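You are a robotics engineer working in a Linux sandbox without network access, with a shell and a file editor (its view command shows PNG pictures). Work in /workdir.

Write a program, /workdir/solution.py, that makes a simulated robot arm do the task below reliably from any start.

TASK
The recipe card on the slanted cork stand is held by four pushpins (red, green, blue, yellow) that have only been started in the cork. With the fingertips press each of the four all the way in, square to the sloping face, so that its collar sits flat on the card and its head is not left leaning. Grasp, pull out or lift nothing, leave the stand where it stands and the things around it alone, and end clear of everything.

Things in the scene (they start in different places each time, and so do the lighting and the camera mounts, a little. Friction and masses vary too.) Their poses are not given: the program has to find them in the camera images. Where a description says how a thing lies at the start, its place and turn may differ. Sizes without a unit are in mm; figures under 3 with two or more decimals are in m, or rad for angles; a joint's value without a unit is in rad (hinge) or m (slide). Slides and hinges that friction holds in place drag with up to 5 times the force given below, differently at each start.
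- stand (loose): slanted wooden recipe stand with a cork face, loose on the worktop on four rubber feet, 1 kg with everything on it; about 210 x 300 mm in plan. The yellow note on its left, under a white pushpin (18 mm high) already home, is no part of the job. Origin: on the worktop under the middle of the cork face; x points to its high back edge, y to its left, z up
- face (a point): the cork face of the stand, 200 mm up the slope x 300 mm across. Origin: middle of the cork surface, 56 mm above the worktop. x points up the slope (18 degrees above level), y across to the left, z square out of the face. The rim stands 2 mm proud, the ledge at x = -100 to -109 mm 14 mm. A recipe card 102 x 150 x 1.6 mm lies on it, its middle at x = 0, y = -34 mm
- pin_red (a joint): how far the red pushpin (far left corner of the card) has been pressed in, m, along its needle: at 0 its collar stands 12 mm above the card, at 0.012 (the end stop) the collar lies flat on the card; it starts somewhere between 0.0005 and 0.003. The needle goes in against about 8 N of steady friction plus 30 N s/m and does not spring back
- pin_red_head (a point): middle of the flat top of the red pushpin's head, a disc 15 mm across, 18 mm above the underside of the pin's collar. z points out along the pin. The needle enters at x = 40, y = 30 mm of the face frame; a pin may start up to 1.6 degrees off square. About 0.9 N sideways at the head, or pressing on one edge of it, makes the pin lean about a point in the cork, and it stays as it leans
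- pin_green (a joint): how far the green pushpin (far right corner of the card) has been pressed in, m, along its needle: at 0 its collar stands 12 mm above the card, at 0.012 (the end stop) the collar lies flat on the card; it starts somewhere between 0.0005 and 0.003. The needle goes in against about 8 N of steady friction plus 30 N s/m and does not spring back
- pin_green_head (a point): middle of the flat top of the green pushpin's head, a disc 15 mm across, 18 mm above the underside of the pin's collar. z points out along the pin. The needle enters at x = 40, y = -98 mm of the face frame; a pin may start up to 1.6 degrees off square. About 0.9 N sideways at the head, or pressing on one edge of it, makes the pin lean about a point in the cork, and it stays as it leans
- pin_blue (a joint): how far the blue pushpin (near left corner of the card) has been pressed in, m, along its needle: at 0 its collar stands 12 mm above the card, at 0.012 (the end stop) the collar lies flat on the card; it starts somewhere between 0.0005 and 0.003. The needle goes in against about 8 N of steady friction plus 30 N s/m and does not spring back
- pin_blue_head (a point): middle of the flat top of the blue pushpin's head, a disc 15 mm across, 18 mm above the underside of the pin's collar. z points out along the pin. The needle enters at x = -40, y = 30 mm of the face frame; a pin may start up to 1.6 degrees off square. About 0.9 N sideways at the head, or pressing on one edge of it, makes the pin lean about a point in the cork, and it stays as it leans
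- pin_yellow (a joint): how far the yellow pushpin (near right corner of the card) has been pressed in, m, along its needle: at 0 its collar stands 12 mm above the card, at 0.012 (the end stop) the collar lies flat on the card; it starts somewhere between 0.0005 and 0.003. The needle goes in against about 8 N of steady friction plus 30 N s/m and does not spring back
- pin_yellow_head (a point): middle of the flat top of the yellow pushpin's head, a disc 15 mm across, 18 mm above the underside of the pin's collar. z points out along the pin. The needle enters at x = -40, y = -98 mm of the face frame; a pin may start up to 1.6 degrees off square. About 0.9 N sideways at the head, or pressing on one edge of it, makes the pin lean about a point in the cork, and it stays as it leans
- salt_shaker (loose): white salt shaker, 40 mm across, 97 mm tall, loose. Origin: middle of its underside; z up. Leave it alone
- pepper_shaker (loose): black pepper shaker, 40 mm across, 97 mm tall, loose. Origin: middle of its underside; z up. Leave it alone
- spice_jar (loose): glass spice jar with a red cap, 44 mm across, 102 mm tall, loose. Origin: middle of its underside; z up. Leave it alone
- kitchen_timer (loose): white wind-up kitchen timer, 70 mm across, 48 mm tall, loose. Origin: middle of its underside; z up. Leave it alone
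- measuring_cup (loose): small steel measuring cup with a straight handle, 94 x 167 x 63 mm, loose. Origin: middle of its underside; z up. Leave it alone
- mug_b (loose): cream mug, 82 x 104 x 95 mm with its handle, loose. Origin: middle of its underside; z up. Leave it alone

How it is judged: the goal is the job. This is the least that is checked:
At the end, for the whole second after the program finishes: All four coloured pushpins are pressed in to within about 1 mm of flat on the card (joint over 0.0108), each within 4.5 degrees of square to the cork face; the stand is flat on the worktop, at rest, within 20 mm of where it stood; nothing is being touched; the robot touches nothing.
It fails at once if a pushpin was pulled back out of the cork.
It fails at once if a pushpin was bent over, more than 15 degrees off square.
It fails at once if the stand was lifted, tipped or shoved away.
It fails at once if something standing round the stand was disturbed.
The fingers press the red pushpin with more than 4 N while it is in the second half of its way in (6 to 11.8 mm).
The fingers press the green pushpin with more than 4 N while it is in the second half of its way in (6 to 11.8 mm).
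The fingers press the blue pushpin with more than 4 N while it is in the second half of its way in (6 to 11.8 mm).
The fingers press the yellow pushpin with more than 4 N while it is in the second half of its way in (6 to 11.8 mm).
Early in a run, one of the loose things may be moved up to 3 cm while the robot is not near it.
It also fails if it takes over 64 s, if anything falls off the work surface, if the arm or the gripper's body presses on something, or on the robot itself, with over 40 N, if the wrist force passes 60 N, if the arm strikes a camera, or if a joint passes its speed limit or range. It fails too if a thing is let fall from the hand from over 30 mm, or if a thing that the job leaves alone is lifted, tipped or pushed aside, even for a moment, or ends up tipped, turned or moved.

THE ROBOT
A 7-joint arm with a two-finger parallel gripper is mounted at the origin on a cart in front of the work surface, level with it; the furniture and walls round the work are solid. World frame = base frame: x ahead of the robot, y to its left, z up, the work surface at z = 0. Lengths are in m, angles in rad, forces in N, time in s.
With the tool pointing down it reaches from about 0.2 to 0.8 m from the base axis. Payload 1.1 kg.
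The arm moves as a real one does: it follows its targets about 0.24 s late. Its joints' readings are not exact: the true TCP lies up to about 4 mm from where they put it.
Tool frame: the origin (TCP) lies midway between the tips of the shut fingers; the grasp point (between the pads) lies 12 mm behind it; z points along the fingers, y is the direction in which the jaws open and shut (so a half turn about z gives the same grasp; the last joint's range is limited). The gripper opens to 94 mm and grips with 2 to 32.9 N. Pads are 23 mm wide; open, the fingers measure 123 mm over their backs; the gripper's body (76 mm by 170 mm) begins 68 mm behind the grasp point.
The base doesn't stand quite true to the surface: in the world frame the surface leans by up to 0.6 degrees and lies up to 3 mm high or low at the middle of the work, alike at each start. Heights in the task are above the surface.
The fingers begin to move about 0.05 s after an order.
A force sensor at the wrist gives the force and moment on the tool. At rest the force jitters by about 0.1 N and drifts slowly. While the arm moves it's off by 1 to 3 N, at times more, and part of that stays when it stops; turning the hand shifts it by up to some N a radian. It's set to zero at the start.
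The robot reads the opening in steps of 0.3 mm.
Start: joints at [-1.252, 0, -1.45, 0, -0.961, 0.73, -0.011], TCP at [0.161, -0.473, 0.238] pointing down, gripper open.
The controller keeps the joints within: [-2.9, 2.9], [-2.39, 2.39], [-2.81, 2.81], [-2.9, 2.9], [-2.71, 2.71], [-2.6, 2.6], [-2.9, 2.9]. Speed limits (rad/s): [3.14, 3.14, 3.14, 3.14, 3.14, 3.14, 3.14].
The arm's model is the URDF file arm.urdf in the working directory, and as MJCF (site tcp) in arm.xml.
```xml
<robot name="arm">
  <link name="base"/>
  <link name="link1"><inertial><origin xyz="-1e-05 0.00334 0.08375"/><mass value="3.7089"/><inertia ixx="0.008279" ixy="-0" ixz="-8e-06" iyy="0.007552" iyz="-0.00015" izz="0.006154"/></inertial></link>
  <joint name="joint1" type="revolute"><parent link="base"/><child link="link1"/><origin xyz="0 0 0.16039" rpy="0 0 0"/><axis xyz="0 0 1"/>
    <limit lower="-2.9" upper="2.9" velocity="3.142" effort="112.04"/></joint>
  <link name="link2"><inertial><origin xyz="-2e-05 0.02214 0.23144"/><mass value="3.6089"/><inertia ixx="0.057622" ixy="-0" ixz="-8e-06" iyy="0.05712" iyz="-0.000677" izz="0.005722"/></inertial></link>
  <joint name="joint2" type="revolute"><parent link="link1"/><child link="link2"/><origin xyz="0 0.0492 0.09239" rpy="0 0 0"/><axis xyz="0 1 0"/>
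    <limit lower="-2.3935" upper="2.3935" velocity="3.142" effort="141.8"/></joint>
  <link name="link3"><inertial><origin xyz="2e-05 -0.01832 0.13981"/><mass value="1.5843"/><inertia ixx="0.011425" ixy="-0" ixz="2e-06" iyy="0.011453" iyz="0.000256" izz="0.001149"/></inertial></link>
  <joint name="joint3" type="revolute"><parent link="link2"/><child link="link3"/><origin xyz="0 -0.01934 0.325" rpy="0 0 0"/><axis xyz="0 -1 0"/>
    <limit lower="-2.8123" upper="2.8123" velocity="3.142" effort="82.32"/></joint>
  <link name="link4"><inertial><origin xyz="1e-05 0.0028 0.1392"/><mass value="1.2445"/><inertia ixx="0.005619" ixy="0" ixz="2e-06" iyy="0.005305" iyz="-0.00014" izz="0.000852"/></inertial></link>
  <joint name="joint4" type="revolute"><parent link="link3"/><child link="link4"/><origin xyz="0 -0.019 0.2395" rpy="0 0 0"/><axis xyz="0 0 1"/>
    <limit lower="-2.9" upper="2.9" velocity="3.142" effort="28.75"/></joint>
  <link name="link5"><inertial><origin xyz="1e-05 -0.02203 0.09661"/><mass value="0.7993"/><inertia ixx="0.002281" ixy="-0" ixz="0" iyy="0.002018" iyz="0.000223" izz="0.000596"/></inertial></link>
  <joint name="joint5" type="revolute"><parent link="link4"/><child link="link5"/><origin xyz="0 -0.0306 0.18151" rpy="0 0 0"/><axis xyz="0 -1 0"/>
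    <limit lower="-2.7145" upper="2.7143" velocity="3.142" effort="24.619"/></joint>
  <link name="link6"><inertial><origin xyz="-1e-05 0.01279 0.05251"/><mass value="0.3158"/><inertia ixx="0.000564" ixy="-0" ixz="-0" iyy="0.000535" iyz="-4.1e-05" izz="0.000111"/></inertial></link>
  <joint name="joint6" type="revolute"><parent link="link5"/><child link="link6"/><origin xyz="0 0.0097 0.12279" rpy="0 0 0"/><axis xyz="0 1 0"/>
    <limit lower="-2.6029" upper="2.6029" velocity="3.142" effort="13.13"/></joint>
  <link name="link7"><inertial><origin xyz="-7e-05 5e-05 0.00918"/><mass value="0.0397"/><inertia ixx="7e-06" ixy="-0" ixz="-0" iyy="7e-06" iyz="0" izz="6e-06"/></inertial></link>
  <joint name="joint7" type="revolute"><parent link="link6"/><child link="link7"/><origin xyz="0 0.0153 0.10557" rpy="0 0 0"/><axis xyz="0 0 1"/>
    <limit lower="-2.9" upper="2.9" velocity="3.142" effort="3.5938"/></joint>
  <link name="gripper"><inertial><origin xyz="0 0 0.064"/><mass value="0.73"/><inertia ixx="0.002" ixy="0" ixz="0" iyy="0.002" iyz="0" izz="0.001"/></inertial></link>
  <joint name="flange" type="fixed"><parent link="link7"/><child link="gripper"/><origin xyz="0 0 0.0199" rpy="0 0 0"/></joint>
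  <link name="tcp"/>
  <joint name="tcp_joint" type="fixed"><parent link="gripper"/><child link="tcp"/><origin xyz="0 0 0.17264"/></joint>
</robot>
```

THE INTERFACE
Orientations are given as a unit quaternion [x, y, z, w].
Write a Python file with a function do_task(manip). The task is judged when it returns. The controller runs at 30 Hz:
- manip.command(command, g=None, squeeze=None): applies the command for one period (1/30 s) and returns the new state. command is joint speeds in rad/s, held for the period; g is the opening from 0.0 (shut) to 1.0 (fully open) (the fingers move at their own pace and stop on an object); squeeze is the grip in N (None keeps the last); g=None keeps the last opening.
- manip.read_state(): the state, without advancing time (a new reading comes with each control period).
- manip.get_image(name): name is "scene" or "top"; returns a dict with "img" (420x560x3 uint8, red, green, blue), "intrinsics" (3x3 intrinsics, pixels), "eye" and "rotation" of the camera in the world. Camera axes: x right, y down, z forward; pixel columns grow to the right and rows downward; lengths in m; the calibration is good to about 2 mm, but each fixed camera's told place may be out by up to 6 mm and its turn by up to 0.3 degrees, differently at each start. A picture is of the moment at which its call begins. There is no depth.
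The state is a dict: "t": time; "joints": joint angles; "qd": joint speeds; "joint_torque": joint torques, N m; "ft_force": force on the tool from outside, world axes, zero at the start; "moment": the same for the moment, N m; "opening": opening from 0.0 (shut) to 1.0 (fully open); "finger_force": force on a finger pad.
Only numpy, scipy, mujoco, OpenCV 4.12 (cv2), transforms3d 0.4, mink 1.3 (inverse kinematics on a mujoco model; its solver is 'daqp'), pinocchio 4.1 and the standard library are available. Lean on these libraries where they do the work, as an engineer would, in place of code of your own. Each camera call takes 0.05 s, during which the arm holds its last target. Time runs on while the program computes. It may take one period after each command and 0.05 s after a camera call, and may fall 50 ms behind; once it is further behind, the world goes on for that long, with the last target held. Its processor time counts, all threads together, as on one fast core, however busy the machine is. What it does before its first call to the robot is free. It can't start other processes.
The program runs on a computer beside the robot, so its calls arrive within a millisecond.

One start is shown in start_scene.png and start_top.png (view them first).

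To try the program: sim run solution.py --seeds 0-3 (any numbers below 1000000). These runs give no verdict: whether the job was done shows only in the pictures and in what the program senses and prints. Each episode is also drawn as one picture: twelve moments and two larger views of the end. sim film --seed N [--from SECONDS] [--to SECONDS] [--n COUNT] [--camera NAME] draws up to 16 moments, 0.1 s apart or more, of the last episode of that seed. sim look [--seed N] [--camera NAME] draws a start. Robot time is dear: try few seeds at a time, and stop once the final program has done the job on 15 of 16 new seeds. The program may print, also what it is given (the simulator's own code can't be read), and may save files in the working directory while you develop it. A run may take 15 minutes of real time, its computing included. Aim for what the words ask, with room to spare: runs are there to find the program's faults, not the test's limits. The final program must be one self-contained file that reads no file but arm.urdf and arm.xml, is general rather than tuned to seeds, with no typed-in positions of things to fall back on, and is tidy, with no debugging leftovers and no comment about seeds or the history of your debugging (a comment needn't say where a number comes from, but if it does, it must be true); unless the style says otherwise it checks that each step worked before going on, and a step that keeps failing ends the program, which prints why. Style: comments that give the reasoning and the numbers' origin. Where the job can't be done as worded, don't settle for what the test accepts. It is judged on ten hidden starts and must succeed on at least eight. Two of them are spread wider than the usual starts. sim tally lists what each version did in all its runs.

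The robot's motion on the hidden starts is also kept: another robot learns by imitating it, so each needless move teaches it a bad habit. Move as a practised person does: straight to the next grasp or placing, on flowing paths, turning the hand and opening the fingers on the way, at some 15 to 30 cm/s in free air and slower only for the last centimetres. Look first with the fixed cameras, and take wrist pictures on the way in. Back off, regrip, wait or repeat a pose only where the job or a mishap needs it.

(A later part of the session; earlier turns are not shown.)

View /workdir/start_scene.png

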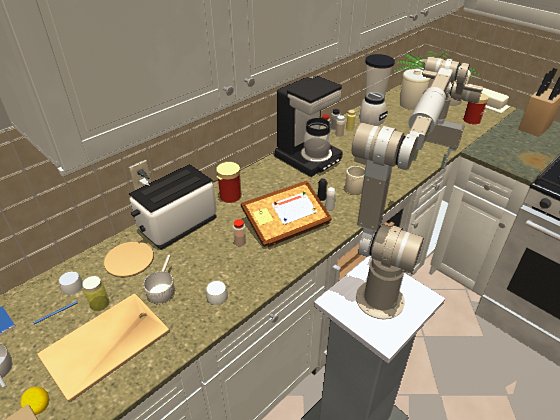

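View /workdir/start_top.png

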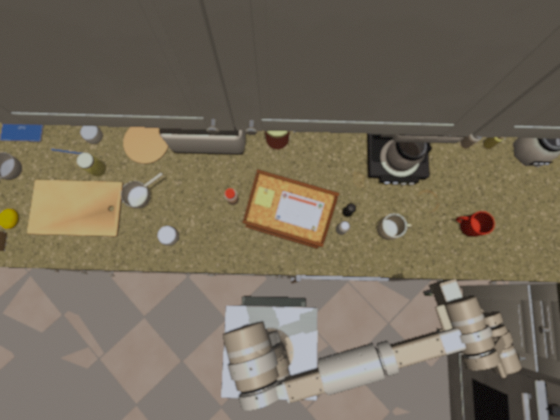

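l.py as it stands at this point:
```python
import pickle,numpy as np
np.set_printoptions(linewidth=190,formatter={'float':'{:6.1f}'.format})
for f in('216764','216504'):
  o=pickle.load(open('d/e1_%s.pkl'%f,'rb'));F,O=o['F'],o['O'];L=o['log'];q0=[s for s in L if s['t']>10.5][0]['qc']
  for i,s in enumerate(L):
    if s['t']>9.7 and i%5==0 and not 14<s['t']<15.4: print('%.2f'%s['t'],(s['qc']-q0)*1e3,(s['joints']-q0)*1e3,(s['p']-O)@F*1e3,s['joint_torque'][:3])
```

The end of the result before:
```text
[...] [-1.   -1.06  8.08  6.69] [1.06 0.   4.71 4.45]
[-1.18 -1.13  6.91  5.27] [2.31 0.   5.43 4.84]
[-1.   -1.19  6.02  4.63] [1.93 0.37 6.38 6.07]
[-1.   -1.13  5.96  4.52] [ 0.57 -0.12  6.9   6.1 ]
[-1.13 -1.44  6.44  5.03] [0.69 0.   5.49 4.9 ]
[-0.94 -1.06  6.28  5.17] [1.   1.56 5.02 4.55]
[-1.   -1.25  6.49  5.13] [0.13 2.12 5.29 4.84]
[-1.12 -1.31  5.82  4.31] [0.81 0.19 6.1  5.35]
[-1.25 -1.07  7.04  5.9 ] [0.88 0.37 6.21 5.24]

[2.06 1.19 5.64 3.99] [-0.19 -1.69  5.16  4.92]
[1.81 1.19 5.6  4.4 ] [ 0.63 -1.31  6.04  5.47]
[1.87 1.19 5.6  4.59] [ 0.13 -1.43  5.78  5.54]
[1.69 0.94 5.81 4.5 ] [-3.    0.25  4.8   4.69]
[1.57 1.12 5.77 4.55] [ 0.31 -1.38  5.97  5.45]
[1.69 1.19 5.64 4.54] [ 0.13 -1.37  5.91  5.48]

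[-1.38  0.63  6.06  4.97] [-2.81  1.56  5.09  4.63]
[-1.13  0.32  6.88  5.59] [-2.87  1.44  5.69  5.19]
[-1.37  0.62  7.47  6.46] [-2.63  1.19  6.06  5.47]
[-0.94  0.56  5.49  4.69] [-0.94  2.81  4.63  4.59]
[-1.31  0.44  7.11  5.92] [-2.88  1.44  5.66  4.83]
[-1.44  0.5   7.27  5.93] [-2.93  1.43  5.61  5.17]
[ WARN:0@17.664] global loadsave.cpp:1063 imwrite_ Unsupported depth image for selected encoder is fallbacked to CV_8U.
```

```bash
cd /workdir; cat > part1.py <<'E'
"""Press the four pushpins of the recipe card home with the shut fingertips.

Aiming: a pin's head is only 4 pixels wide and a camera's told pose can be out
by a head's width. So the pins are placed from the long edges of the card and
the cork, and each camera is first corrected by where it sees the gripper's
body. That also cancels the error of the joint readings.

Pressing: the head sticks to the fingertips, and each 0.4 mm that they drift
sideways leans the pin by about a degree. So the stroke is steered by the joint
readings, and ends when the pin has gone its way and more force moves it no more.
"""
import itertools

import cv2
import mink
import mujoco
import numpy as np
from scipy.interpolate import BPoly
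from scipy.optimize import least_squares, minimize
from scipy.spatial.transform import Rotation

DT = 1 / 30
CAMERAS = ("scene", "top")

# The stand, from the task's description; places are in the face frame.
SLOPE = np.radians(18)
FACE_HEIGHT = 0.056
CARD_MIDDLE = np.array([0, -0.034, 0.0016])
CARD_HALF = (0.051, 0.075)
HEAD_HOME = 0.0016 + 0.018          # top of a head whose collar is on the card
HEAD_HIGHEST = HEAD_HOME + 0.0115
# In pressing order: once round the card, from the corner nearest the hand's start.
PINS = {"yellow": (-0.040, -0.098), "green": (0.040, -0.098),
        "red": (0.040, 0.030), "blue": (-0.040, 0.030)}

# Measured in camera pictures: the cork that shows inside the rim, and the box
# that the gripper's body appears as (tool frame).
CORK_HALF = (0.086, 0.136)
BODY_HALF = np.array([0.0208, 0.0843, 0.0353])
BODY_MIDDLE = np.array([0, 0, -0.1335])
# Capsules (link, end, end, radius) round the wrist parts that can hide that box.
WRIST = (("link7", (0, 0, 0.02), (0, 0, -0.10), 0.024),
         ("link6", (0, -0.06, 0), (0, 0.035, 0), 0.034),
         ("link5", (0, -0.04, 0), (0, 0.09, 0), 0.040),
         ("link5", (0, -0.03, 0), (0, -0.03, 0.12), 0.030))


class StepFailed(Exception):
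    """A step did not work and the job cannot go on."""


# ---------------------------------------------------------------- seeing

class View:
    """One picture with its camera model."""

    def __init__(self, shot):
        self.img = shot["img"].astype(np.float32)
        self.K = np.array(shot["intrinsics"])
        self.eye = np.array(shot["eye"])
        self.R = Rotation.from_quat(shot["rotation"]).as_matrix()
        smooth = cv2.GaussianBlur(self.img, (0, 0), 0.6)    # evens out stair-stepped edges
        self.gradients = [cv2.Sobel(smooth, -1, dx, 1 - dx, ksize=1, scale=0.5) for dx in (1, 0)]

    def project(self, points):
        c = (points - self.eye) @ self.R @ self.K.T
        return c[..., :2] / c[..., 2:]

    def edge_score(self, pieces, shifts):
        """How well short 3-D line pieces lie on the picture's edges, for each pixel shift."""
        ends = self.project(pieces)
        along = ends[:, 1] - ends[:, 0]
        length = np.linalg.norm(along, axis=1)
        du, dv = (along / length[:, None]).T[..., None].astype(np.float32)
        at = (ends.mean(1) + shifts[:, None]).astype(np.float32)
        gu, gv = (cv2.remap(g, at, None, cv2.INTER_CUBIC) for g in self.gradients)
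        # A true edge changes across the line and not along it. The root keeps a
        # few harsh edges, such as shadows, from outvoting many faint ones.
        strength = np.linalg.norm(gu * dv - gv * du, axis=-1) - np.linalg.norm(gu * du + gv * dv, axis=-1)
        return np.sqrt(strength.clip(0)) @ length / length.sum()

    def best_shift(self, pieces, reach, around=(0, 0)):
        """The pixel shift that lays the pieces on edges, searched coarse to fine, and its score."""
        best = np.array(around, float)
        for step, n in ((1, reach), (0.3, 2), (0.1, 2)):
            shifts = best + step * np.mgrid[-n:n + 1, -n:n + 1].reshape(2, -1).T
            scores = self.edge_score(pieces, shifts)
            best = shifts[scores.argmax()]
        return best, scores.max()


class Face:
    """The frame of the cork face."""

    def __init__(self, x, y, yaw, z=FACE_HEIGHT):
        self.origin = np.array([x, y, z])
        self.yaw = yaw
        self.R = Rotation.from_euler("ZY", [yaw, -SLOPE]).as_matrix()
        # Fingers square to the face; with the jaws across the slope the wide body
        # stays level, well above the things round the stand.
        self.tool = self.R @ np.diag([-1.0, 1.0, -1.0])

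    def world(self, points):
        return np.asarray(points) @ self.R.T + self.origin

    def local(self, points):
        return (points - self.origin) @ self.R


def rectangle(middle, half):
    return np.add(middle, np.array([[-1, -1, 0], [1, -1, 0], [1, 1, 0], [-1, 1, 0]]) * [*half, 0])


def cut(a, b):
    """The line a-b in pieces of about a pixel (4 mm), less the two at the corners."""
    points = np.linspace(a, b, int(np.linalg.norm(b - a) / 0.004) + 1)[1:-1]
    return np.stack([points[:-1], points[1:]], 1)


CARD = rectangle(CARD_MIDDLE, CARD_HALF)
CORK = rectangle((0, 0, 0.001), CORK_HALF)      # half way up the rim
FRAME = rectangle((-0.0045, 0, 0), (0.1045, 0.150))
STAND_EDGES = np.vstack([cut(r[i - 1], r[i]) for r in (CARD, CORK) for i in range(4)])


def search_stand(top):
    """Find the stand roughly: match a sketch of it, at each turn, to a plan of all within reach."""
    cell, radius = 0.006, 27
    xs, ys = np.arange(0.1, 0.95, cell), np.arange(-0.75, 0.75, cell)
    grid = np.stack(np.broadcast_arrays(xs, ys[:, None], FACE_HEIGHT), -1)
    plan = cv2.remap(top.img, top.project(grid).astype(np.float32), None, cv2.INTER_LINEAR)
    blank = np.tile(np.median(plan, axis=(0, 1)), (2 * radius + 1, 2 * radius + 1, 1))
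    matches = []
    for yaw in np.radians(np.arange(-90, 91, 6)):
        sketch = blank.copy()
        for shape, colour in ((FRAME, (90, 50, 25)), (CORK, (180, 130, 75)), (CARD, (205, 205, 195))):
            corners = Face(0, 0, yaw).world(shape)[:, :2] / cell + radius
            cv2.fillConvexPoly(sketch, corners.round().astype(np.int32), colour)
        _, score, _, (i, j) = cv2.minMaxLoc(cv2.matchTemplate(plan, sketch, cv2.TM_CCOEFF_NORMED))
        matches.append((score, xs[i + radius], ys[j + radius], yaw))
    score, *pose = max(matches)
    if score < 0.6:     # the stand scores about 0.88
        raise StepFailed(f"the top camera shows no recipe stand (best match {score:.2f})")
    return Face(*pose)


def fit_stand(view, guess, reach):
    """The face as this camera alone has it, within `reach` pixels of the guess, and its score."""
    shift, _ = view.best_shift(guess.world(STAND_EDGES[::3]), reach)
    ray = view.R @ np.linalg.solve(view.K, [*(view.project(guess.origin) + shift), 1])
    x, y, _ = view.eye + ray * (FACE_HEIGHT - view.eye[2]) / ray[2]
    simplex = [x, y, guess.yaw] + np.vstack([np.zeros(3), np.diag([0.002, 0.002, 0.03])])
    fit = minimize(lambda pose: -view.edge_score(Face(*pose).world(STAND_EDGES), np.zeros((1, 2)))[0],
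                   simplex[0], method="Nelder-Mead",
                   options={"initial_simplex": simplex, "xatol": 3e-4, "fatol": 1e-2})
    return Face(*fit.x), -fit.fun


def body_edges(data, eye):
    """The pieces of the gripper body's edges that can be seen from `eye`."""
    tcp = data.site("tcp")
    R = tcp.xmat.reshape(3, 3)
    middle = tcp.xpos + R @ BODY_MIDDLE
    corners = np.array(list(itertools.product((-1, 1), repeat=3)))
    pieces = []
    for a, b in itertools.combinations(corners, 2):
        faces = a == b      # an edge lies in two faces, and shows if either faces the eye
        if faces.sum() == 2 and (a * ((eye - middle) @ R) > BODY_HALF)[faces].any():
            pieces.append(cut(middle + R @ (a * BODY_HALF), middle + R @ (b * BODY_HALF)))
    pieces = np.vstack(pieces)
    for name, a, b, radius in WRIST:
        link = data.body(name)
        balls = link.xpos + np.linspace(a, b, 9) @ link.xmat.reshape(3, 3).T - eye
        rays = pieces.mean(1) - eye
        distance = np.linalg.norm(rays, axis=1, keepdims=True)
        depth = rays @ balls.T / distance
        hidden = ((balls ** 2).sum(1) - depth ** 2 < radius ** 2) & (depth < distance)
        pieces = pieces[~hidden.any(1)]
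    return pieces


def triangulate(sightings, yaw):
    """The face from sightings (view, pixel of the card's middle, its scatter in pixels)."""
    def misfit(p):
        card = Face(p[0], p[1], yaw, p[2]).world(CARD_MIDDLE)
        # The told height is good to some 2.5 mm: worktop and joint readings are both a little out.
        return np.hstack([(view.project(card) - pixel) / scatter for view, pixel, scatter in sightings]
                         + [(p[2] - FACE_HEIGHT) / 0.0025])
    x, y, z = least_squares(misfit, [0, 0, FACE_HEIGHT], method="lm").x
    return Face(x, y, yaw, z)


def locate_from_hand(views, bodies, earlier):
    """The face in the frame of the joint readings, from pictures with the hand close to it."""
    # The stand may have been moved by 3 cm (10 pixels) since the first pictures. If it
    # has not, those are the better ones, being free of the hand and its shadow.
    again = [fit_stand(view, face, 12) for view, face in zip(views, earlier)]
    moved = [np.linalg.norm(new.world(CARD) - old.world(CARD), axis=1).max() for (new, _), old in zip(again, earlier)]
    faces = [face for face, _ in again] if min(moved) > 0.002 else earlier
    yaw = np.mean([face.yaw for face in faces])
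    scene, top = views
    scene_card, top_card = (view.project(face.world(CARD_MIDDLE)) for view, face in zip(views, faces))

    # The scene camera sees most of the body; its shift repeats to about 0.25 pixel.
    shift, score = scene.best_shift(bodies[0], 7)
    sightings = [(scene, scene_card - shift, 0.25)]
    # From above the wrist hides most of it (0.6 pixel), so there it is sought only near
    # where the scene camera implies.
    implied = top_card - top.project(triangulate(sightings, yaw).world(CARD_MIDDLE))
    top_shift, top_score = top.best_shift(bodies[1], 1, implied)
    sightings.append((top, top_card - top_shift, 0.6))
    print("DBG moved", np.round(moved, 4), "scores", np.round([s for _, s in again] + [score, top_score], 1), "shift", shift.round(2), "top", implied.round(2), (top_shift - implied).round(2), "z", triangulate(sightings, yaw).origin.round(4), "yaw", np.degrees([f.yaw for f in faces]).round(2))
    return triangulate(sightings, yaw)
E
cat part1.py arm.py > t5.py; cat >> t5.py <<'E'
import pickle,time
k=Kin()
for f,idx in(('e1_216764',(1,2,3,5)),('e1_216504',(1,2,3,5)),('e2_218215',(7,8,9,10))):
    o=pickle.load(open('d/%s.pkl'%f,'rb'));S=o['shots'];t=time.process_time()
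    V=[View(S[0][n]) for n in CAMERAS];ft,s1=fit_stand(V[1],search_stand(V[1]),3);fs,s0=fit_stand(V[0],ft,9)
    print(fs.origin,ft.origin,s0,s1,time.process_time()-t)
    for i in idx:
        t=time.process_time();V=[View(S[i][n]) for n in CAMERAS];k.fk(S[i]['q'])
        locate_from_hand(V,[body_edges(k.c.data,v.eye) for v in V],[fs,ft])
    print(time.process_time()-t)
E
python3 t5.py
```

```text
[ 0.48101831 -0.01844179  0.056     ] [ 0.49692459 -0.02081891  0.056     ] 7.398795440568314 5.617612374986296 0.18388372899999994
DBG moved [0.0003 0.0004] scores [7.3 5.  5.9 5.3] shift [2.1 0.9] top [ 1.1 -1.8] [-1.8  0.2] z [ 0.4928 -0.0201  0.0533] yaw [-18.86 -19.11]
DBG moved [0.0008 0.0005] scores [6.1 4.  5.9 5.5] shift [1.9 0.9] top [ 0.96 -1.96] [-0.5  0.7] z [ 0.4916 -0.0189  0.0546] yaw [-18.86 -19.11]
DBG moved [0.0026 0.0007] scores [5.5 4.7 5.9 5.6] shift [2.  0.9] top [ 1.03 -1.88] [-0.8  0.6] z [ 0.492  -0.019   0.0543] yaw [-18.86 -19.11]
DBG moved [0.0002 0.0012] scores [6.1 3.7 6.1 5.2] shift [1.6 0.8] top [ 0.85 -2.32] [-0.9  1. ] z [ 0.4912 -0.0201  0.0537] yaw [-18.86 -19.11]
0.048797811000000024
[0.49261406 0.15964562 0.056     ] [0.48726278 0.16201242 0.056     ] 8.733697613034419 5.925078042299242 0.1657568759999999
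DBG moved [0.     0.0016] scores [8.7 5.2 6.5 5.3] shift [-1.2  0.2] top [-1.78  0.94] [-1.1  0.8] z [0.4927 0.1538 0.0536] yaw [18.91 18.71]
DBG moved [0.0009 0.0014] scores [7.7 3.8 7.3 4.5] shift [-1.2  0. ] top [-1.57  0.71] [-0.9 -0.2] z [0.4903 0.1555 0.0549] yaw [18.91 18.71]
DBG moved [0.001  0.0017] scores [7.5 4.8 7.8 5.3] shift [-1.1  0.1] top [-1.6  0.9] [-1.   0.6] z [0.4922 0.1547 0.0539] yaw [18.91 18.71]
DBG moved [0.0009 0.0019] scores [7.4 3.7 7.6 4.5] shift [-1.2  0.1] top [-1.67  0.82] [-0.8 -0.3] z [0.4905 0.1553 0.0551] yaw [18.91 18.71]
0.05133048000000007
[0.48989643 0.10727451 0.056     ] [0.48436625 0.10423153 0.056     ] 8.232643082140001 5.516813758510859 0.17840491199999997
DBG moved [0.0013 0.0012] scores [6.9 4.5 6.7 4.7] shift [-0.9 -1.4] top [ 1.63 -0.65] [-0.6  1.1] z [0.4843 0.1082 0.054 ] yaw [12.91 12.76]
DBG moved [0.0014 0.0009] scores [6.8 4.6 8.5 4.4] shift [-0.9 -1.2] top [ 1.42 -0.43] [-0.5  0.6] z [0.4843 0.108  0.0547] yaw [12.91 12.76]
DBG moved [0.002  0.0011] scores [6.  4.5 7.3 5. ] shift [-0.9 -1.5] top [ 1.73 -0.77] [-1.2  0.9] z [0.4843 0.1078 0.0534] yaw [12.91 12.76]
DBG moved [0.0006 0.001 ] scores [5.3 4.4 6.3 6.1] shift [-1.  -1.6] top [ 1.75 -0.95] [-0.3  1.3] z [0.4832 0.109  0.0542] yaw [12.91 12.76]
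0.05221701000000012
```

```bash
cd /workdir; cat > part2.py <<'E'


# ---------------------------------------------------------------- moving

class Arm:
    """Turns tool targets into joint speeds. `target` is what was ordered, `tcp` what is read."""

    def __init__(self, manip):
        model = mujoco.MjModel.from_xml_path("arm.xml")
        self.ordered, self.actual = mink.Configuration(model), mink.Configuration(model)
        self.task = mink.FrameTask("tcp", "site", position_cost=1.0, orientation_cost=0.3)
        self.manip = manip
        self.note(manip.read_state())
        self.ordered.update(self.actual.q)
        self.target = self.tcp
        self.rotation = self.actual.data.site("tcp").xmat.reshape(3, 3).copy()

    def note(self, state):
        self.state = state
        self.actual.update(np.asarray(state["joints"]))
        self.tcp = self.actual.data.site("tcp").xpos.copy()

    def step(self, target, rotation):
        """One control period towards the pose, with the fingers shut."""
        self.target, self.rotation = target, rotation
        self.task.set_target(mink.SE3.from_rotation_and_translation(mink.SO3.from_matrix(rotation), target))
        speeds = mink.solve_ik(self.ordered, [self.task], DT, "daqp", damping=1e-6)
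        self.ordered.integrate_inplace(speeds, DT)
        self.note(self.manip.command(speeds, g=0.0, squeeze=30))

    def sweep(self, controls, rotation, speed, first=0.0, last=0.0):
        """Follow a Bezier curve at a mean `speed`, entering at speed `first` and leaving at `last`."""
        curve = BPoly(np.array([self.target, *controls])[:, None], [0, 1])
        knots = np.linspace(0, 1, 200)
        way = np.r_[0, np.linalg.norm(np.diff(curve(knots), axis=0), axis=1).cumsum()]
        n = int(way[-1] / speed / DT) + 1
        travelled = BPoly([[0], [first * n * DT / 3], [way[-1] - last * n * DT / 3], [way[-1]]], [0, n])
        start = self.rotation
        turn = Rotation.from_matrix(rotation @ start.T).as_rotvec()
        for s in travelled(np.arange(1, n + 1)):
            self.step(curve(np.interp(s, way, knots)), Rotation.from_rotvec(turn * s / way[-1]).as_matrix() @ start)


PRESS_SPEED = 0.010
LIFT_SPEED = 0.06


def press(arm, face, name):
    aim = np.array(PINS[name])
    order = face.local(arm.target)
    F = []; P = []
    touch = None
    for i in range(240):
        at = face.local(arm.tcp); P.append(at); F.append(arm.state["ft_force"] @ face.R)
        if touch is None:
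            zero = np.median(F[-12:], axis=0)
        force = F[-1] - zero
        if touch is None and force[2] > 3 and i > 12:
            touch = at; aim = at[:2]; it = i
        if i > 18:
            order[:2] += 2.5 * DT * (aim - at[:2])
        order[2] -= DT * (PRESS_SPEED if touch is None or touch[2] - at[2] < .006 else .005)
        if touch is not None and (force[2] > 42 or touch[2] - at[2] > .008 and force[2] > np.median(F[it:], axis=0)[2] - zero[2] + 5):
            break
        arm.step(face.world(order), face.tool)
    for i in range(20):
        arm.step(arm.target + face.R[:, 2] * LIFT_SPEED * DT, face.tool)
        if (arm.state["ft_force"] @ face.R - zero)[2] < 2:
            break


def do_task(manip):
    arm = Arm(manip)
    scene, top = (View(manip.get_image(name)) for name in CAMERAS)
    from_top, _ = fit_stand(top, search_stand(top), 3)
    from_scene, _ = fit_stand(scene, from_top, 9)
    face = from_top
    pin = PINS["yellow"]
    arm.sweep(face.world([(*pin, 0.19), (*pin, 0.065)]), face.tool, 0.22)
    for _ in range(12):
        arm.step(arm.target, arm.rotation)
    views, bodies = [], []
    for name in CAMERAS:
        arm.note(manip.read_state())
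        views.append(View(manip.get_image(name)))
        bodies.append(body_edges(arm.actual.data, views[-1].eye))
    face = locate_from_hand(views, bodies, [from_scene, from_top])
    for i, (name, pin) in enumerate(PINS.items()):
        if i == 0:
            arm.sweep(face.world([(*pin, 0.055), (*pin, 0.042)]), face.tool, 0.06, 0, PRESS_SPEED)
        else:
            x, y, _ = face.local(arm.target)
            arm.sweep(face.world([(x, y, 0.06), (*pin, 0.06), (*pin, 0.042)]), face.tool, 0.15, LIFT_SPEED, PRESS_SPEED)
        press(arm, face, name)
    arm.sweep([arm.target + face.R[:, 2] * 0.07], face.tool, 0.12, LIFT_SPEED)
    for _ in range(8):
        arm.step(arm.target, arm.rotation)
E
cat > wrap.py <<'E'

_do=do_task
def do_task(m):
    import pickle
    global locate_from_hand,press
    rec=dict(log=[],shots=[],marks=[])
    l0=locate_from_hand;p0=press;s0=Arm.step
    def l1(*a):
        f=l0(*a);rec['F'],rec['O']=f.R,f.origin.copy();return f
    def p1(*a,**k):
        rec['marks'].append([a[2],len(rec['log']),None]);r=p0(*a,**k);rec['marks'][-1][2]=len(rec['log']);return r
    def s1(s,*a,**k):
        s0(s,*a,**k);rec['log'].append(dict(s.state,cmd=s.target,p=s.tcp,qc=s.ordered.q.copy(),R=s.actual.data.site('tcp').xmat.reshape(3,3).copy()))
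    locate_from_hand=l1;press=p1;Arm.step=s1
    class M:
        command=staticmethod(m.command);read_state=staticmethod(m.read_state)
        def get_image(s,n):
            q=m.read_state();r=m.get_image(n);rec['shots'].append((n,q,r));return r
    try:_do(M())
    finally:
        for n in CAMERAS:M().get_image(n)
        fn='d/r_%d.pkl'%(-rec['shots'][0][2]['eye'][0]*1e6);print(fn);pickle.dump(rec,open(fn,'wb'))
E
cat > l.py <<'E'
import pickle,numpy as np,sys
np.set_printoptions(linewidth=190,formatter={'float':'{:6.2f}'.format})
PINS = {"yellow": (-0.040, -0.098), "green": (0.040, -0.098),"red": (0.040, 0.030), "blue": (-0.040, 0.030)}
o=pickle.load(open(sys.argv[1],'rb'));F,O,L=o['F'],o['O'],o['log']
for n,a,b in o['marks']:
    if len(sys.argv)>3 and n not in sys.argv[3:]:continue
    print(n);c=np.r_[PINS[n],0];S=L[a:b and b+10];f0=np.mean([s['ft_force'] for s in S[12:24]],0);m0=np.mean([s['moment'] for s in S[12:24]],0)
    for s in S[::int(sys.argv[2])]:
        f=(s['ft_force']-f0);m=s['moment']-m0-np.cross(s['R'][:,2]*.17264,f);f=f@F;m=m@F
        print('%.2f'%s['t'],((s['cmd']-O)@F-c)*1e3,((s['p']-O)@F-c)*1e3,f,np.array([-m[1],m[0]])/f[2]*1e3 if f[2]>3 else ' '*15,s['joint_torque'][[0,2]],s['R'][:,2]@F[:,:2]*57.3)
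E
cat part1.py part2.py wrap.py > dev.py; sim run dev.py --seeds 0-1 | tee out; python3 l.py $(grep -o 'd/r_.*' out|head -1) 3
```

```text
seed 0: ran (21.61 s, 0.11 s of it while the program computed)
  peaks (forces smoothed over 0.04 s; joint_speed as a share of its limit): {'wrist_N': 20.36, 'joint_speed': 0.29}
  printed:
    DBG moved [0.0014 0.0012] scores [6.2 4.8 6.2 5.4] shift [2.  0.9] top [ 1.03 -1.88] [-1.4  0.6] z [ 0.4927 -0.02    0.0535] yaw [-18.86 -19.11]
    d/r_436343.pkl
seed 1: ran (22.17 s, 0.11 s of it while the program computed)
  peaks (forces smoothed over 0.04 s; joint_speed as a share of its limit): {'wrist_N': 20.13, 'joint_speed': 0.27}
  printed:
    DBG moved [0.     0.0017] scores [8.7 4.8 6.9 5. ] shift [-1.1  0. ] top [-1.5   0.78] [-1.   0.7] z [0.492  0.155  0.0538] yaw [18.91 18.71]
    d/r_420150.pkl
seed 0 drawn, picture: /workdir/pics/film_9_0.png
seed 1 drawn, picture: /workdir/pics/film_9_1.png
2 run
yellow
3.48 [  0.00  -0.00  41.67] [  2.10   1.15  53.29] [ -0.41   0.22  -0.28]                 [  1.28  10.05] [  0.10   0.01]
3.58 [ -0.00  -0.00  40.67] [  0.90   1.34  47.75] [  0.06  -0.33  -0.45]                 [ -1.64  10.35] [  0.03   0.02]
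3.67 [ -0.00  -0.00  39.67] [  0.57   1.51  44.40] [ -0.44  -0.48  -0.19]                 [ -4.52  10.09] [  0.03   0.03]
3.77 [  0.00  -0.00  38.67] [  0.72   1.66  42.50] [  0.12  -0.30  -0.10]                 [ -7.53   9.86] [  0.08   0.05]
3.88 [ -0.00  -0.00  37.67] [  0.85   1.77  41.15] [  0.19   0.00  -0.02]                 [-10.67   9.76] [  0.11   0.06]
3.98 [ -0.00  -0.00  36.67] [  0.93   1.29  39.95] [ -0.23  -0.22  -0.02]                 [ -8.89   9.75] [  0.12   0.04]
4.08 [ -0.00  -0.00  35.67] [  0.97   0.64  38.82] [  0.14  -0.03   0.25]                 [ -8.74   9.73] [  0.12   0.01]
4.17 [ -0.24  -0.12  34.67] [  0.97   0.22  37.73] [  0.04  -0.18   0.07]                 [ -8.74   9.68] [  0.12  -0.01]
4.28 [ -0.48  -0.15  33.67] [  0.90  -0.05  36.69] [  0.36   0.04   0.10]                 [ -8.72   9.64] [  0.12  -0.02]
4.38 [ -0.70  -0.12  32.67] [  0.73  -0.22  35.65] [ -0.46   0.16  -0.17]                 [ -8.74   9.64] [  0.11  -0.02]
4.47 [ -0.86  -0.06  31.67] [  0.53  -0.27  34.64] [ -0.06   0.33  -0.50]                 [ -8.69   9.66] [  0.11  -0.02]
4.58 [ -0.98   0.01  30.67] [  0.33  -0.25  33.63] [ -0.06   0.01  -0.25]                 [ -8.67   9.67] [  0.11  -0.02]
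4.67 [ -1.05   0.07  29.67] [  0.17  -0.21  32.63] [ -0.10  -0.42  -0.17]                 [ -8.40   9.67] [  0.11  -0.01]
4.78 [ -1.08   0.11  28.67] [  0.04  -0.16  31.62] [ -0.15  -0.49   0.04]                 [ -8.15   9.65] [  0.11  -0.01]
4.88 [ -1.08   0.15  27.67] [  0.06  -0.13  30.85] [ -0.70  -1.03   6.27] [ -1.57  -2.36] [ -7.88   8.82] [  0.10  -0.01]
4.97 [ -1.09   0.15  26.67] [  0.29  -0.11  30.51] [ -1.36  -1.99  11.71] [ -1.05  -6.24] [ -7.81   8.00] [  0.12  -0.01]
5.08 [ -1.19   0.14  25.67] [  0.69  -0.03  29.93] [ -1.41  -2.77  11.63] [ -2.10  -7.14] [ -7.95   7.24] [  0.17  -0.01]
5.17 [ -1.37   0.11  24.67] [  0.94   0.02  29.19] [ -1.59  -3.80  11.89] [ -1.94  -1.38] [ -8.11   6.33] [  0.18  -0.00]
5.28 [ -1.61   0.06  23.67] [  1.23   0.10  28.49] [ -1.54  -3.75  12.07] [ -3.28  -5.14] [ -8.32   5.27] [  0.21   0.00]
5.38 [ -1.93  -0.00  22.67] [  1.32   0.18  27.55] [ -1.35  -3.23  12.31] [ -1.28 -12.65] [ -8.57   6.05] [  0.25   0.01]
5.47 [ -2.24  -0.09  21.67] [  1.24   0.24  26.51] [ -0.97  -3.59  12.32] [ -2.70  -9.19] [ -8.89   5.91] [  0.27   0.02]
5.58 [ -2.53  -0.18  20.67] [  1.18   0.29  25.56] [ -0.79  -3.63  12.28] [ -1.55  -9.86] [ -9.29   5.77] [  0.30   0.03]
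5.67 [ -2.81  -0.29  19.67] [  1.11   0.35  24.61] [ -0.17  -3.60  12.22] [ -7.22 -12.37] [ -9.76   5.69] [  0.33   0.03]
5.78 [ -3.07  -0.41  19.17] [  1.08   0.17  23.66] [ -0.37  -1.75  12.22] [ -6.27  -3.14] [ -8.23   5.64] [  0.37   0.04]
5.88 [ -3.32  -0.47  18.67] [  1.02   0.01  22.83] [ -0.07  -1.57  12.14] [ -6.60  -6.63] [ -8.31   5.55] [  0.40   0.04]
5.97 [ -3.55  -0.49  18.17] [  0.98  -0.10  22.18] [  0.15  -1.63  12.04] [ -6.31  -6.48] [ -8.31   5.40] [  0.43   0.04]
6.08 [ -3.78  -0.49  17.67] [  0.93  -0.16  21.64] [ -0.02  -1.25  12.01] [ -1.90 -11.63] [ -8.23   5.32] [  0.45   0.04]
6.17 [ -4.00  -0.49  17.17] [  0.89  -0.18  21.15] [  0.17  -1.49  12.12] [ -1.29  -7.95] [ -8.27   5.22] [  0.48   0.04]
6.28 [ -4.20  -0.47  16.67] [  0.76  -0.18  20.66] [  0.07  -1.63  11.83] [  0.80  -7.54] [ -8.23   5.21] [  0.49   0.04]
6.38 [ -4.36  -0.46  16.17] [  0.57  -0.18  20.16] [  0.45  -1.48  11.57] [ -4.56 -11.65] [ -8.18   5.18] [  0.50   0.05]
6.47 [ -4.47  -0.45  15.67] [  0.51  -0.20  19.96] [ -0.31  -2.42  16.07] [ -2.20 -11.30] [ -8.12   4.14] [  0.49   0.04]
6.58 [ -4.55  -0.43  17.33] [  0.54  -0.21  19.87] [ -0.88  -3.21  18.67] [ -2.02  -9.11] [ -8.04   3.36] [  0.49   0.04]
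6.67 [ -4.55  -0.43  23.33] [  0.55  -0.22  19.83] [ -0.91  -3.32  19.71] [ -3.30 -10.32] [ -7.64   3.70] [  0.49   0.04]
6.78 [ -4.55  -0.43  29.33] [  0.56  -0.21  19.91] [ -1.13  -3.30  16.48] [ -3.22  -9.57] [ -6.76   5.74] [  0.50   0.04]
6.88 [ -4.30  -0.43  35.82] [ -0.98  -0.39  21.23] [  0.83   0.18   0.34]                 [ -5.51   9.99] [  0.36   0.03]
6.97 [  3.20  -0.39  45.54] [ -4.66  -1.18  25.14] [  0.20  -0.14   0.25]                 [ -3.71  15.70] [ -0.10  -0.05]
7.08 [ 19.80  -0.31  52.03] [ -6.99  -1.85  30.42] [ -0.89  -0.17   0.12]                 [ -4.60  27.90] [ -0.50  -0.13]
7.17 [ 39.80  -0.21  54.51] [  2.29  -1.27  40.20] [ -0.98   0.39   1.06]                 [-10.19  26.24] [ -0.17  -0.11]
green
7.54 [  0.00  -0.00  41.67] [-19.51  -0.50  52.17] [  0.43   0.78  -0.50]                 [ -8.75  20.26] [  0.19  -0.15]
7.64 [  0.00  -0.00  40.67] [-10.12  -0.51  48.32] [  0.02  -0.43  -0.55]                 [ -8.69  20.91] [  0.12  -0.15]
7.74 [ -0.00  -0.00  39.67] [ -5.08  -0.24  45.09] [ -0.19   0.38  -0.19]                 [ -8.72  21.63] [  0.07  -0.10]
7.84 [ -0.00  -0.00  38.67] [ -2.23  -0.13  42.98] [  0.41   0.24  -0.08]                 [ -8.68  21.88] [  0.08  -0.06]
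7.94 [  0.00  -0.00  37.67] [ -0.79  -0.12  41.46] [  0.07   0.18   0.17]                 [ -8.72  22.00] [  0.08  -0.04]
8.04 [  0.00  -0.00  36.67] [ -0.24  -0.12  40.17] [ -0.05   0.08  -0.22]                 [ -8.76  22.07] [  0.04  -0.03]
8.14 [ -0.00  -0.00  35.67] [ -0.14  -0.13  38.97] [ -0.07  -0.18   0.05]                 [ -8.69  22.13] [ -0.01  -0.02]
8.24 [  0.04   0.03  34.67] [ -0.08  -0.12  37.85] [  0.12  -0.02   0.14]                 [ -8.74  22.00] [ -0.04  -0.02]
8.34 [  0.01   0.06  33.67] [  0.50  -0.04  36.86] [  0.14  -0.45   0.62]                 [ -8.74  21.67] [  0.03  -0.01]
8.44 [ -0.15   0.06  32.67] [  0.90   0.02  35.94] [ -0.22  -0.43   0.14]                 [ -8.73  20.97] [  0.08  -0.00]
8.54 [ -0.41   0.05  31.67] [  1.31   0.09  35.12] [  0.14   0.01  -0.14]                 [ -8.74  19.75] [  0.13   0.01]
8.64 [ -0.78   0.02  30.67] [  1.76   0.16  34.42] [  0.09  -0.65  -0.23]                 [ -8.77  17.94] [  0.19   0.01]
8.74 [ -1.26  -0.03  29.67] [  2.26   0.22  33.85] [  0.33  -0.01  -0.06]                 [ -8.74  15.34] [  0.26   0.02]
8.84 [ -1.87  -0.09  28.67] [  2.83   0.28  33.40] [ -0.19  -0.01  -0.29]                 [ -8.78  11.80] [  0.34   0.03]
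8.94 [ -2.62  -0.16  27.67] [  3.40   0.33  32.99] [  0.01  -0.36   0.08]                 [ -8.77   8.53] [  0.44   0.04]
9.04 [ -3.39  -0.24  26.67] [  1.88   0.21  31.41] [ -0.02  -0.64   0.39]                 [ -8.75   9.51] [  0.35   0.04]
9.14 [ -3.68  -0.28  25.67] [ -0.16   0.05  29.57] [  0.35  -0.08   0.16]                 [ -8.74   9.89] [  0.22   0.02]
9.24 [ -3.67  -0.28  24.67] [ -0.12  -0.02  29.08] [ -0.42  -0.88   8.84] [ -2.31  -7.77] [ -8.53   6.79] [  0.29   0.03]
9.34 [ -3.69  -0.25  23.67] [ -0.03  -0.13  28.94] [ -0.98  -1.27  11.87] [ -5.92 -10.00] [ -8.29   6.02] [  0.33   0.03]
9.44 [ -3.75  -0.21  22.67] [  0.20  -0.14  28.44] [ -1.23  -1.35  12.64] [ -3.84  -9.20] [ -8.29   5.93] [  0.38   0.03]
9.54 [ -3.84  -0.17  21.67] [  0.17  -0.13  27.41] [ -0.94  -1.51  11.53] [ -5.47  -8.80] [ -8.26   5.98] [  0.39   0.03]
9.64 [ -3.92  -0.12  20.67] [  0.14  -0.10  26.40] [ -0.27  -2.07  12.01] [-13.47  -4.24] [ -8.13   5.90] [  0.40   0.04]
9.74 [ -4.00  -0.09  19.67] [  0.13  -0.07  25.41] [ -0.85  -2.26  12.01] [ -3.27  -5.61] [ -8.03   5.88] [  0.40   0.04]
9.84 [ -4.08  -0.07  18.67] [  0.10  -0.05  24.41] [ -0.58  -2.27  12.30] [ -5.53  -8.81] [ -7.95   5.83] [  0.41   0.04]
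9.94 [ -4.14  -0.05  17.67] [  0.08  -0.02  23.42] [ -0.83  -2.35  12.08] [ -1.25 -11.00] [ -7.87   5.79] [  0.42   0.04]
10.04 [ -4.21  -0.03  17.00] [  0.06   0.00  22.43] [ -0.89  -2.48  12.06] [ -0.39 -11.31] [ -7.77   5.76] [  0.42   0.04]
10.14 [ -4.26  -0.02  16.50] [  0.04   0.01  21.50] [ -0.60  -2.27  11.87] [ -2.84 -15.80] [ -7.74   5.77] [  0.43   0.05]
10.24 [ -4.32  -0.02  16.00] [  0.03   0.03  20.77] [ -0.74  -2.61  12.31] [  0.89 -11.50] [ -7.70   5.73] [  0.44   0.05]
10.34 [ -4.37  -0.02  15.50] [  0.02   0.05  20.16] [ -0.35  -2.97  11.78] [ -4.82  -7.57] [ -7.67   5.74] [  0.44   0.05]
10.44 [ -4.42  -0.02  15.00] [  0.01   0.05  19.62] [ -0.51  -2.54  12.08] [ -1.15 -14.52] [ -7.58   5.68] [  0.45   0.05]
10.54 [ -4.46  -0.02  14.50] [ -0.00   0.06  19.10] [ -0.06  -2.79  11.93] [ -7.63 -11.10] [ -7.62   5.70] [  0.45   0.05]
10.64 [ -4.51  -0.03  14.00] [  0.04   0.04  18.91] [ -0.98  -3.21  16.74] [ -3.78  -8.34] [ -7.60   5.16] [  0.45   0.05]
10.74 [ -4.53  -0.03  17.83] [  0.06  -0.01  18.80] [ -1.30  -3.68  19.61] [ -4.64  -9.12] [ -7.37   4.86] [  0.45   0.05]
10.84 [ -4.53  -0.03  23.83] [  0.06  -0.03  18.79] [ -1.44  -3.55  19.53] [ -3.66 -10.54] [ -7.12   5.67] [  0.45   0.05]
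10.94 [ -4.53  -0.03  29.83] [  0.09  -0.02  18.97] [ -1.37  -3.26  12.79] [ -9.10  -9.83] [ -6.52   7.50] [  0.46   0.05]
11.04 [ -4.51   0.33  36.16] [ -1.27  -0.14  20.75] [  0.90  -0.08  -0.35]                 [ -5.49   9.64] [  0.30   0.04]
11.14 [ -4.25   7.82  43.91] [ -4.08  -0.69  25.34] [ -0.77  -0.48   0.13]                 [  0.28  12.88] [ -0.05  -0.01]
11.24 [ -3.73  22.51  49.36] [ -6.06  -0.29  31.44] [ -0.18  -0.40  -0.15]                 [ 14.79  20.10] [ -0.22  -0.02]
11.34 [ -3.07  41.03  52.73] [ -8.01   7.05  37.38] [ -0.87  -0.55  -0.61]                 [ 15.72  24.43] [ -0.42   0.09]
red
11.97 [ -0.00  -0.00  41.67] [ -1.77 -18.84  50.89] [  0.84  -0.50  -0.74]                 [  8.31  21.82] [ -0.06   0.15]
12.07 [  0.00   0.00  40.67] [ -1.13  -9.67  47.38] [  0.43   0.52  -0.70]                 [  7.73  21.97] [ -0.03   0.11]
12.18 [  0.00   0.00  39.67] [ -0.61  -4.68  44.51] [  0.31  -0.09  -0.82]                 [  7.94  21.98] [ -0.02   0.06]
12.28 [  0.00   0.00  38.67] [ -0.37  -2.26  42.56] [ -0.36   0.34  -0.20]                 [  8.22  22.04] [ -0.03   0.02]
12.38 [  0.00   0.00  37.67] [ -0.24  -1.18  41.15] [ -0.22  -0.02  -0.18]                 [  8.39  22.05] [ -0.05  -0.01]
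12.47 [  0.00   0.00  36.67] [ -0.11  -0.66  39.95] [ -0.21  -0.03   0.29]                 [  8.46  22.09] [ -0.05  -0.02]
12.57 [  0.00   0.00  35.67] [  0.34  -0.22  38.87] [  0.20   0.28  -0.10]                 [  8.48  21.90] [  0.01   0.00]
12.68 [ -0.11   0.03  34.67] [  0.67   0.05  37.90] [  0.13  -0.31  -0.29]                 [  8.33  21.43] [  0.06   0.02]
12.78 [ -0.31  -0.00  33.67] [  1.00   0.31  37.03] [  0.12   0.09  -0.34]                 [  8.08  20.57] [  0.10   0.04]
12.88 [ -0.59  -0.10  32.67] [  1.33   0.57  36.26] [  0.18  -0.06  -0.05]                 [  7.67  19.19] [  0.14   0.06]
12.97 [ -0.95  -0.26  31.67] [  1.71   0.83  35.62] [  0.73  -0.35  -0.06]                 [  7.08  17.09] [  0.20   0.09]
13.07 [ -1.41  -0.49  30.67] [  2.16   1.11  35.10] [  0.69  -0.04  -0.26]                 [  6.26  14.18] [  0.27   0.12]
13.18 [ -1.99  -0.80  29.67] [  2.65   1.41  34.70] [  0.38  -0.17   0.06]                 [  5.19  10.32] [  0.35   0.16]
13.28 [ -2.70  -1.17  28.67] [  2.75   1.56  34.04] [ -0.01  -0.19  -0.51]                 [  3.83   8.87] [  0.41   0.19]
13.38 [ -3.24  -1.52  27.67] [  0.80   1.04  32.22] [ -0.08   0.09  -0.30]                 [  2.18   9.65] [  0.28   0.14]
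13.47 [ -3.28  -1.74  26.67] [ -0.93   0.61  30.53] [ -0.45  -0.17   0.35]                 [  0.10   9.86] [  0.18   0.11]
13.57 [ -3.09  -1.84  25.67] [ -1.33   0.61  29.67] [  0.04  -1.10   5.23] [  0.05  -7.82] [ -2.57   8.09] [  0.20   0.13]
13.68 [ -3.11  -1.83  24.67] [ -1.24   0.56  29.46] [ -1.01  -1.14  10.48] [ -2.70  -7.02] [ -4.48   6.84] [  0.22   0.12]
13.78 [ -3.16  -1.84  23.67] [ -1.04   0.60  29.11] [ -1.07  -1.98  12.17] [ -4.36  -4.79] [ -5.12   6.17] [  0.25   0.12]
13.88 [ -3.28  -1.85  22.67] [ -0.71   0.62  28.44] [ -1.41  -2.17  12.20] [ -0.37  -8.39] [ -5.63   5.53] [  0.30   0.11]
13.97 [ -3.45  -1.86  21.67] [ -0.61   0.65  27.66] [ -1.45  -2.78  13.23] [ -0.66  -6.66] [ -6.02   5.40] [  0.30   0.10]
14.07 [ -3.63  -1.88  20.67] [ -0.73   0.65  26.50] [ -0.48  -2.51  12.58] [ -4.35 -13.36] [ -6.33   6.05] [  0.33   0.09]
14.18 [ -3.79  -1.90  19.67] [ -0.80   0.66  25.51] [ -0.56  -2.91  12.40] [  0.87 -12.87] [ -6.64   5.90] [  0.34   0.08]
14.28 [ -3.92  -1.92  18.67] [ -0.87   0.66  24.55] [ -0.14  -3.67  12.15] [ -2.06  -7.77] [ -6.95   5.83] [  0.36   0.08]
14.38 [ -4.04  -1.94  17.67] [ -0.92   0.68  23.59] [  0.26  -4.08  12.31] [ -5.50  -5.58] [ -7.29   5.81] [  0.37   0.07]
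14.47 [ -4.15  -1.98  17.17] [ -0.99   0.75  22.64] [  0.35  -4.00  12.19] [ -3.61  -9.49] [ -7.60   5.74] [  0.39   0.07]
14.57 [ -4.24  -2.03  16.67] [ -1.04   0.82  21.80] [  0.46  -4.31  12.15] [ -2.69  -6.28] [ -7.87   5.71] [  0.40   0.08]
14.68 [ -4.32  -2.10  16.17] [ -1.08   0.88  21.15] [  0.53  -4.16  11.80] [ -1.55  -9.56] [ -8.17   5.67] [  0.42   0.08]
14.78 [ -4.39  -2.18  15.67] [ -1.11   0.93  20.59] [  0.83  -4.27  12.08] [ -4.77  -9.22] [ -8.49   5.62] [  0.43   0.08]
14.88 [ -4.45  -2.27  15.17] [ -1.14   0.98  20.09] [  0.79  -4.54  11.67] [ -1.92  -6.80] [ -8.89   5.56] [  0.44   0.09]
14.97 [ -4.51  -2.38  14.67] [ -1.16   1.02  19.65] [  0.61  -4.50  13.74] [ -0.79 -11.13] [ -9.34   5.31] [  0.45   0.09]
15.07 [ -4.57  -2.49  14.17] [ -1.12   1.02  19.55] [  0.16  -4.76  16.37] [ -1.35  -9.87] [ -9.82   4.68] [  0.45   0.09]
15.18 [ -4.59  -2.53  18.00] [ -1.02   0.77  19.41] [ -1.35  -3.14  19.00] [ -2.13  -7.91] [ -8.48   4.28] [  0.44   0.08]
15.28 [ -4.59  -2.53  24.00] [ -1.01   0.68  19.40] [ -1.34  -3.32  18.77] [ -3.49  -6.86] [ -7.78   4.90] [  0.44   0.08]
15.38 [ -4.59  -2.53  30.00] [ -0.99   0.68  19.53] [ -1.31  -3.11  14.22] [ -7.72  -4.35] [ -5.72   6.49] [  0.45   0.08]
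15.47 [ -4.84  -2.52  36.55] [ -1.86   0.03  20.90] [  0.42  -0.27  -0.44]                 [ -3.84  10.06] [  0.38   0.04]
15.57 [-12.79  -2.25  46.78] [ -4.29  -2.14  25.32] [  0.38  -1.18  -0.44]                 [ -1.56  10.63] [  0.05  -0.18]
15.68 [-30.40  -1.66  53.10] [ -5.25  -4.26  33.64] [  2.01  -0.11  -1.15]                 [ 11.53   6.84] [  0.13  -0.23]
15.78 [-50.82  -0.98  54.58] [-12.00  -4.85  42.65] [  1.25   0.42  -0.18]                 [ 12.49   5.85] [  0.21  -0.15]
blue
16.07 [ -0.00   0.00  41.67] [ 20.77  -1.31  50.54] [  0.76  -0.24   0.39]                 [  8.38  10.43] [ -0.07   0.13]
16.18 [  0.00   0.00  40.67] [ 10.35  -1.00  46.93] [ -0.35  -0.34   0.14]                 [  8.33  11.39] [ -0.08   0.10]
16.27 [ -0.00   0.00  39.67] [  5.09  -0.66  43.94] [  0.21  -0.61  -0.24]                 [  8.29  10.70] [ -0.05   0.05]
16.38 [ -0.00   0.00  38.67] [  2.60  -0.27  42.05] [ -0.35  -0.98   0.18]                 [  8.37  10.05] [ -0.03   0.03]
16.48 [ -0.00   0.00  37.67] [  1.31  -0.15  40.82] [ -0.02  -0.14  -0.01]                 [  8.44   9.81] [ -0.03   0.01]
16.57 [  0.00   0.00  36.67] [  0.72  -0.18  40.10] [  0.01  -0.17  -0.10]                 [  8.48   9.69] [ -0.01   0.00]
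16.68 [ -0.00   0.00  35.67] [  0.45  -0.30  39.60] [ -0.08   0.06   0.16]                 [  8.47   9.60] [  0.02   0.00]
16.77 [ -0.16   0.05  34.67] [  1.25   0.21  39.30] [ -0.27  -0.08   0.15]                 [  7.98   9.58] [  0.18   0.09]
16.88 [ -0.55  -0.06  33.67] [  1.99   0.71  38.90] [  0.35  -0.15   0.13]                 [  7.47   9.27] [  0.31   0.16]
16.98 [ -1.03  -0.24  32.67] [  1.53   0.77  37.35] [ -0.14  -0.48   0.03]                 [  6.91   9.39] [  0.26   0.14]
17.07 [ -1.33  -0.42  31.67] [  0.65   0.63  35.58] [  0.63  -0.38   0.37]                 [  6.07   9.51] [  0.18   0.10]
17.18 [ -1.43  -0.57  30.67] [ -0.04   0.56  34.12] [  0.03  -0.13   0.39]                 [  4.85   9.52] [  0.13   0.08]
17.27 [ -1.38  -0.71  29.67] [ -0.49   0.57  32.92] [  0.23  -0.34   0.04]                 [  3.12   9.55] [  0.11   0.08]
17.38 [ -1.23  -0.86  28.67] [ -0.76   0.69  31.84] [ -0.01  -0.54  -0.31]                 [  0.77   9.55] [  0.10   0.08]
17.48 [ -1.03  -1.05  27.67] [ -0.89   0.85  30.86] [  0.05  -0.69   1.67]                 [ -2.29   9.39] [  0.09   0.09]
17.57 [ -0.96  -1.12  26.67] [ -0.80   0.84  30.48] [ -1.49  -1.84  11.66] [  3.51  -3.05] [ -5.33   8.63] [  0.09   0.07]
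17.68 [ -0.98  -1.13  25.67] [ -0.61   0.90  29.98] [ -1.75  -2.43  11.96] [  5.29  -5.71] [ -6.58   8.15] [  0.11   0.06]
17.77 [ -1.05  -1.14  24.67] [ -0.52   0.94  29.22] [ -1.70  -2.80  12.03] [  3.49  -7.94] [ -7.44   7.59] [  0.11   0.05]
17.88 [ -1.14  -1.17  23.67] [ -0.46   0.98  28.42] [ -1.57  -3.07  11.93] [  0.52 -12.61] [ -8.16   6.91] [  0.11   0.03]
17.98 [ -1.24  -1.21  22.67] [ -0.35   1.09  27.65] [ -1.67  -3.32  12.55] [  1.59 -12.41] [ -8.85   6.10] [  0.12   0.02]
18.07 [ -1.39  -1.30  21.67] [ -0.09   1.42  26.93] [ -1.34  -3.04  12.49] [ -2.74 -14.61] [ -9.44   5.27] [  0.16   0.05]
18.18 [ -1.59  -1.47  20.67] [ -0.08   1.61  25.92] [ -0.92  -3.60  11.98] [ -0.87  -7.96] [-10.18   6.29] [  0.19   0.07]
18.27 [ -1.77  -1.66  19.67] [ -0.11   1.55  24.87] [ -1.35  -2.54  12.37] [ -2.64  -5.81] [ -8.62   6.12] [  0.21   0.08]
18.38 [ -1.96  -1.83  19.00] [ -0.13   1.48  23.86] [ -1.27  -1.56  12.70] [ -6.93  -7.64] [ -9.11   6.15] [  0.23   0.10]
18.48 [ -2.13  -1.99  18.50] [ -0.20   1.44  22.95] [ -1.26  -1.60  12.17] [ -5.14  -4.40] [ -9.17   6.07] [  0.24   0.12]
18.57 [ -2.29  -2.13  18.00] [ -0.26   1.36  22.23] [ -1.24  -1.54  12.65] [ -2.15  -6.40] [ -9.12   6.03] [  0.26   0.13]
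18.68 [ -2.43  -2.26  17.50] [ -0.31   1.27  21.65] [ -0.96  -1.49  12.21] [ -4.43  -7.72] [ -9.08   5.93] [  0.27   0.14]
18.77 [ -2.56  -2.36  17.00] [ -0.36   1.18  21.13] [ -0.90  -1.64  12.42] [ -3.00  -6.05] [ -9.03   5.88] [  0.29   0.15]
18.88 [ -2.68  -2.44  16.50] [ -0.39   1.08  20.70] [ -1.01  -1.99  14.48] [ -0.67  -9.15] [ -8.90   5.45] [  0.30   0.15]
18.98 [ -2.79  -2.48  16.00] [ -0.36   0.93  20.58] [ -1.42  -2.82  16.56] [ -1.86  -6.04] [ -8.85   4.55] [  0.29   0.14]
19.07 [ -2.88  -2.49  17.67] [ -0.34   0.80  20.46] [ -1.70  -3.50  19.15] [ -2.85  -5.80] [ -8.79   3.88] [  0.28   0.13]
19.18 [ -2.88  -2.49  23.67] [ -0.34   0.75  20.42] [ -1.75  -3.38  20.04] [ -3.61  -8.84] [ -7.89   4.13] [  0.28   0.13]
19.27 [ -2.88  -2.49  29.67] [ -0.34   0.74  20.44] [ -1.97  -3.42  18.74] [ -1.99  -7.39] [ -5.11   5.81] [  0.28   0.13]
19.38 [ -2.88  -2.49  36.07] [ -0.55   0.38  21.57] [ -0.18  -0.69  -0.85]                 [ -1.81  10.00] [  0.32   0.14]
19.48 [ -2.88  -2.49  47.34] [ -2.64  -2.03  25.38] [ -0.51  -0.58  -0.41]                 [  0.77  13.06] [  0.03  -0.11]
19.57 [ -2.88  -2.49  62.42] [ -4.30  -4.90  31.95] [  0.66  -0.23  -0.28]                 [  7.41  20.79] [ -0.15  -0.33]
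19.68 [ -2.88  -2.49  78.43] [ -5.65  -7.11  41.85] [ -1.11  -0.01  -1.36]                 [ 10.47  24.54] [ -0.31  -0.48]
```

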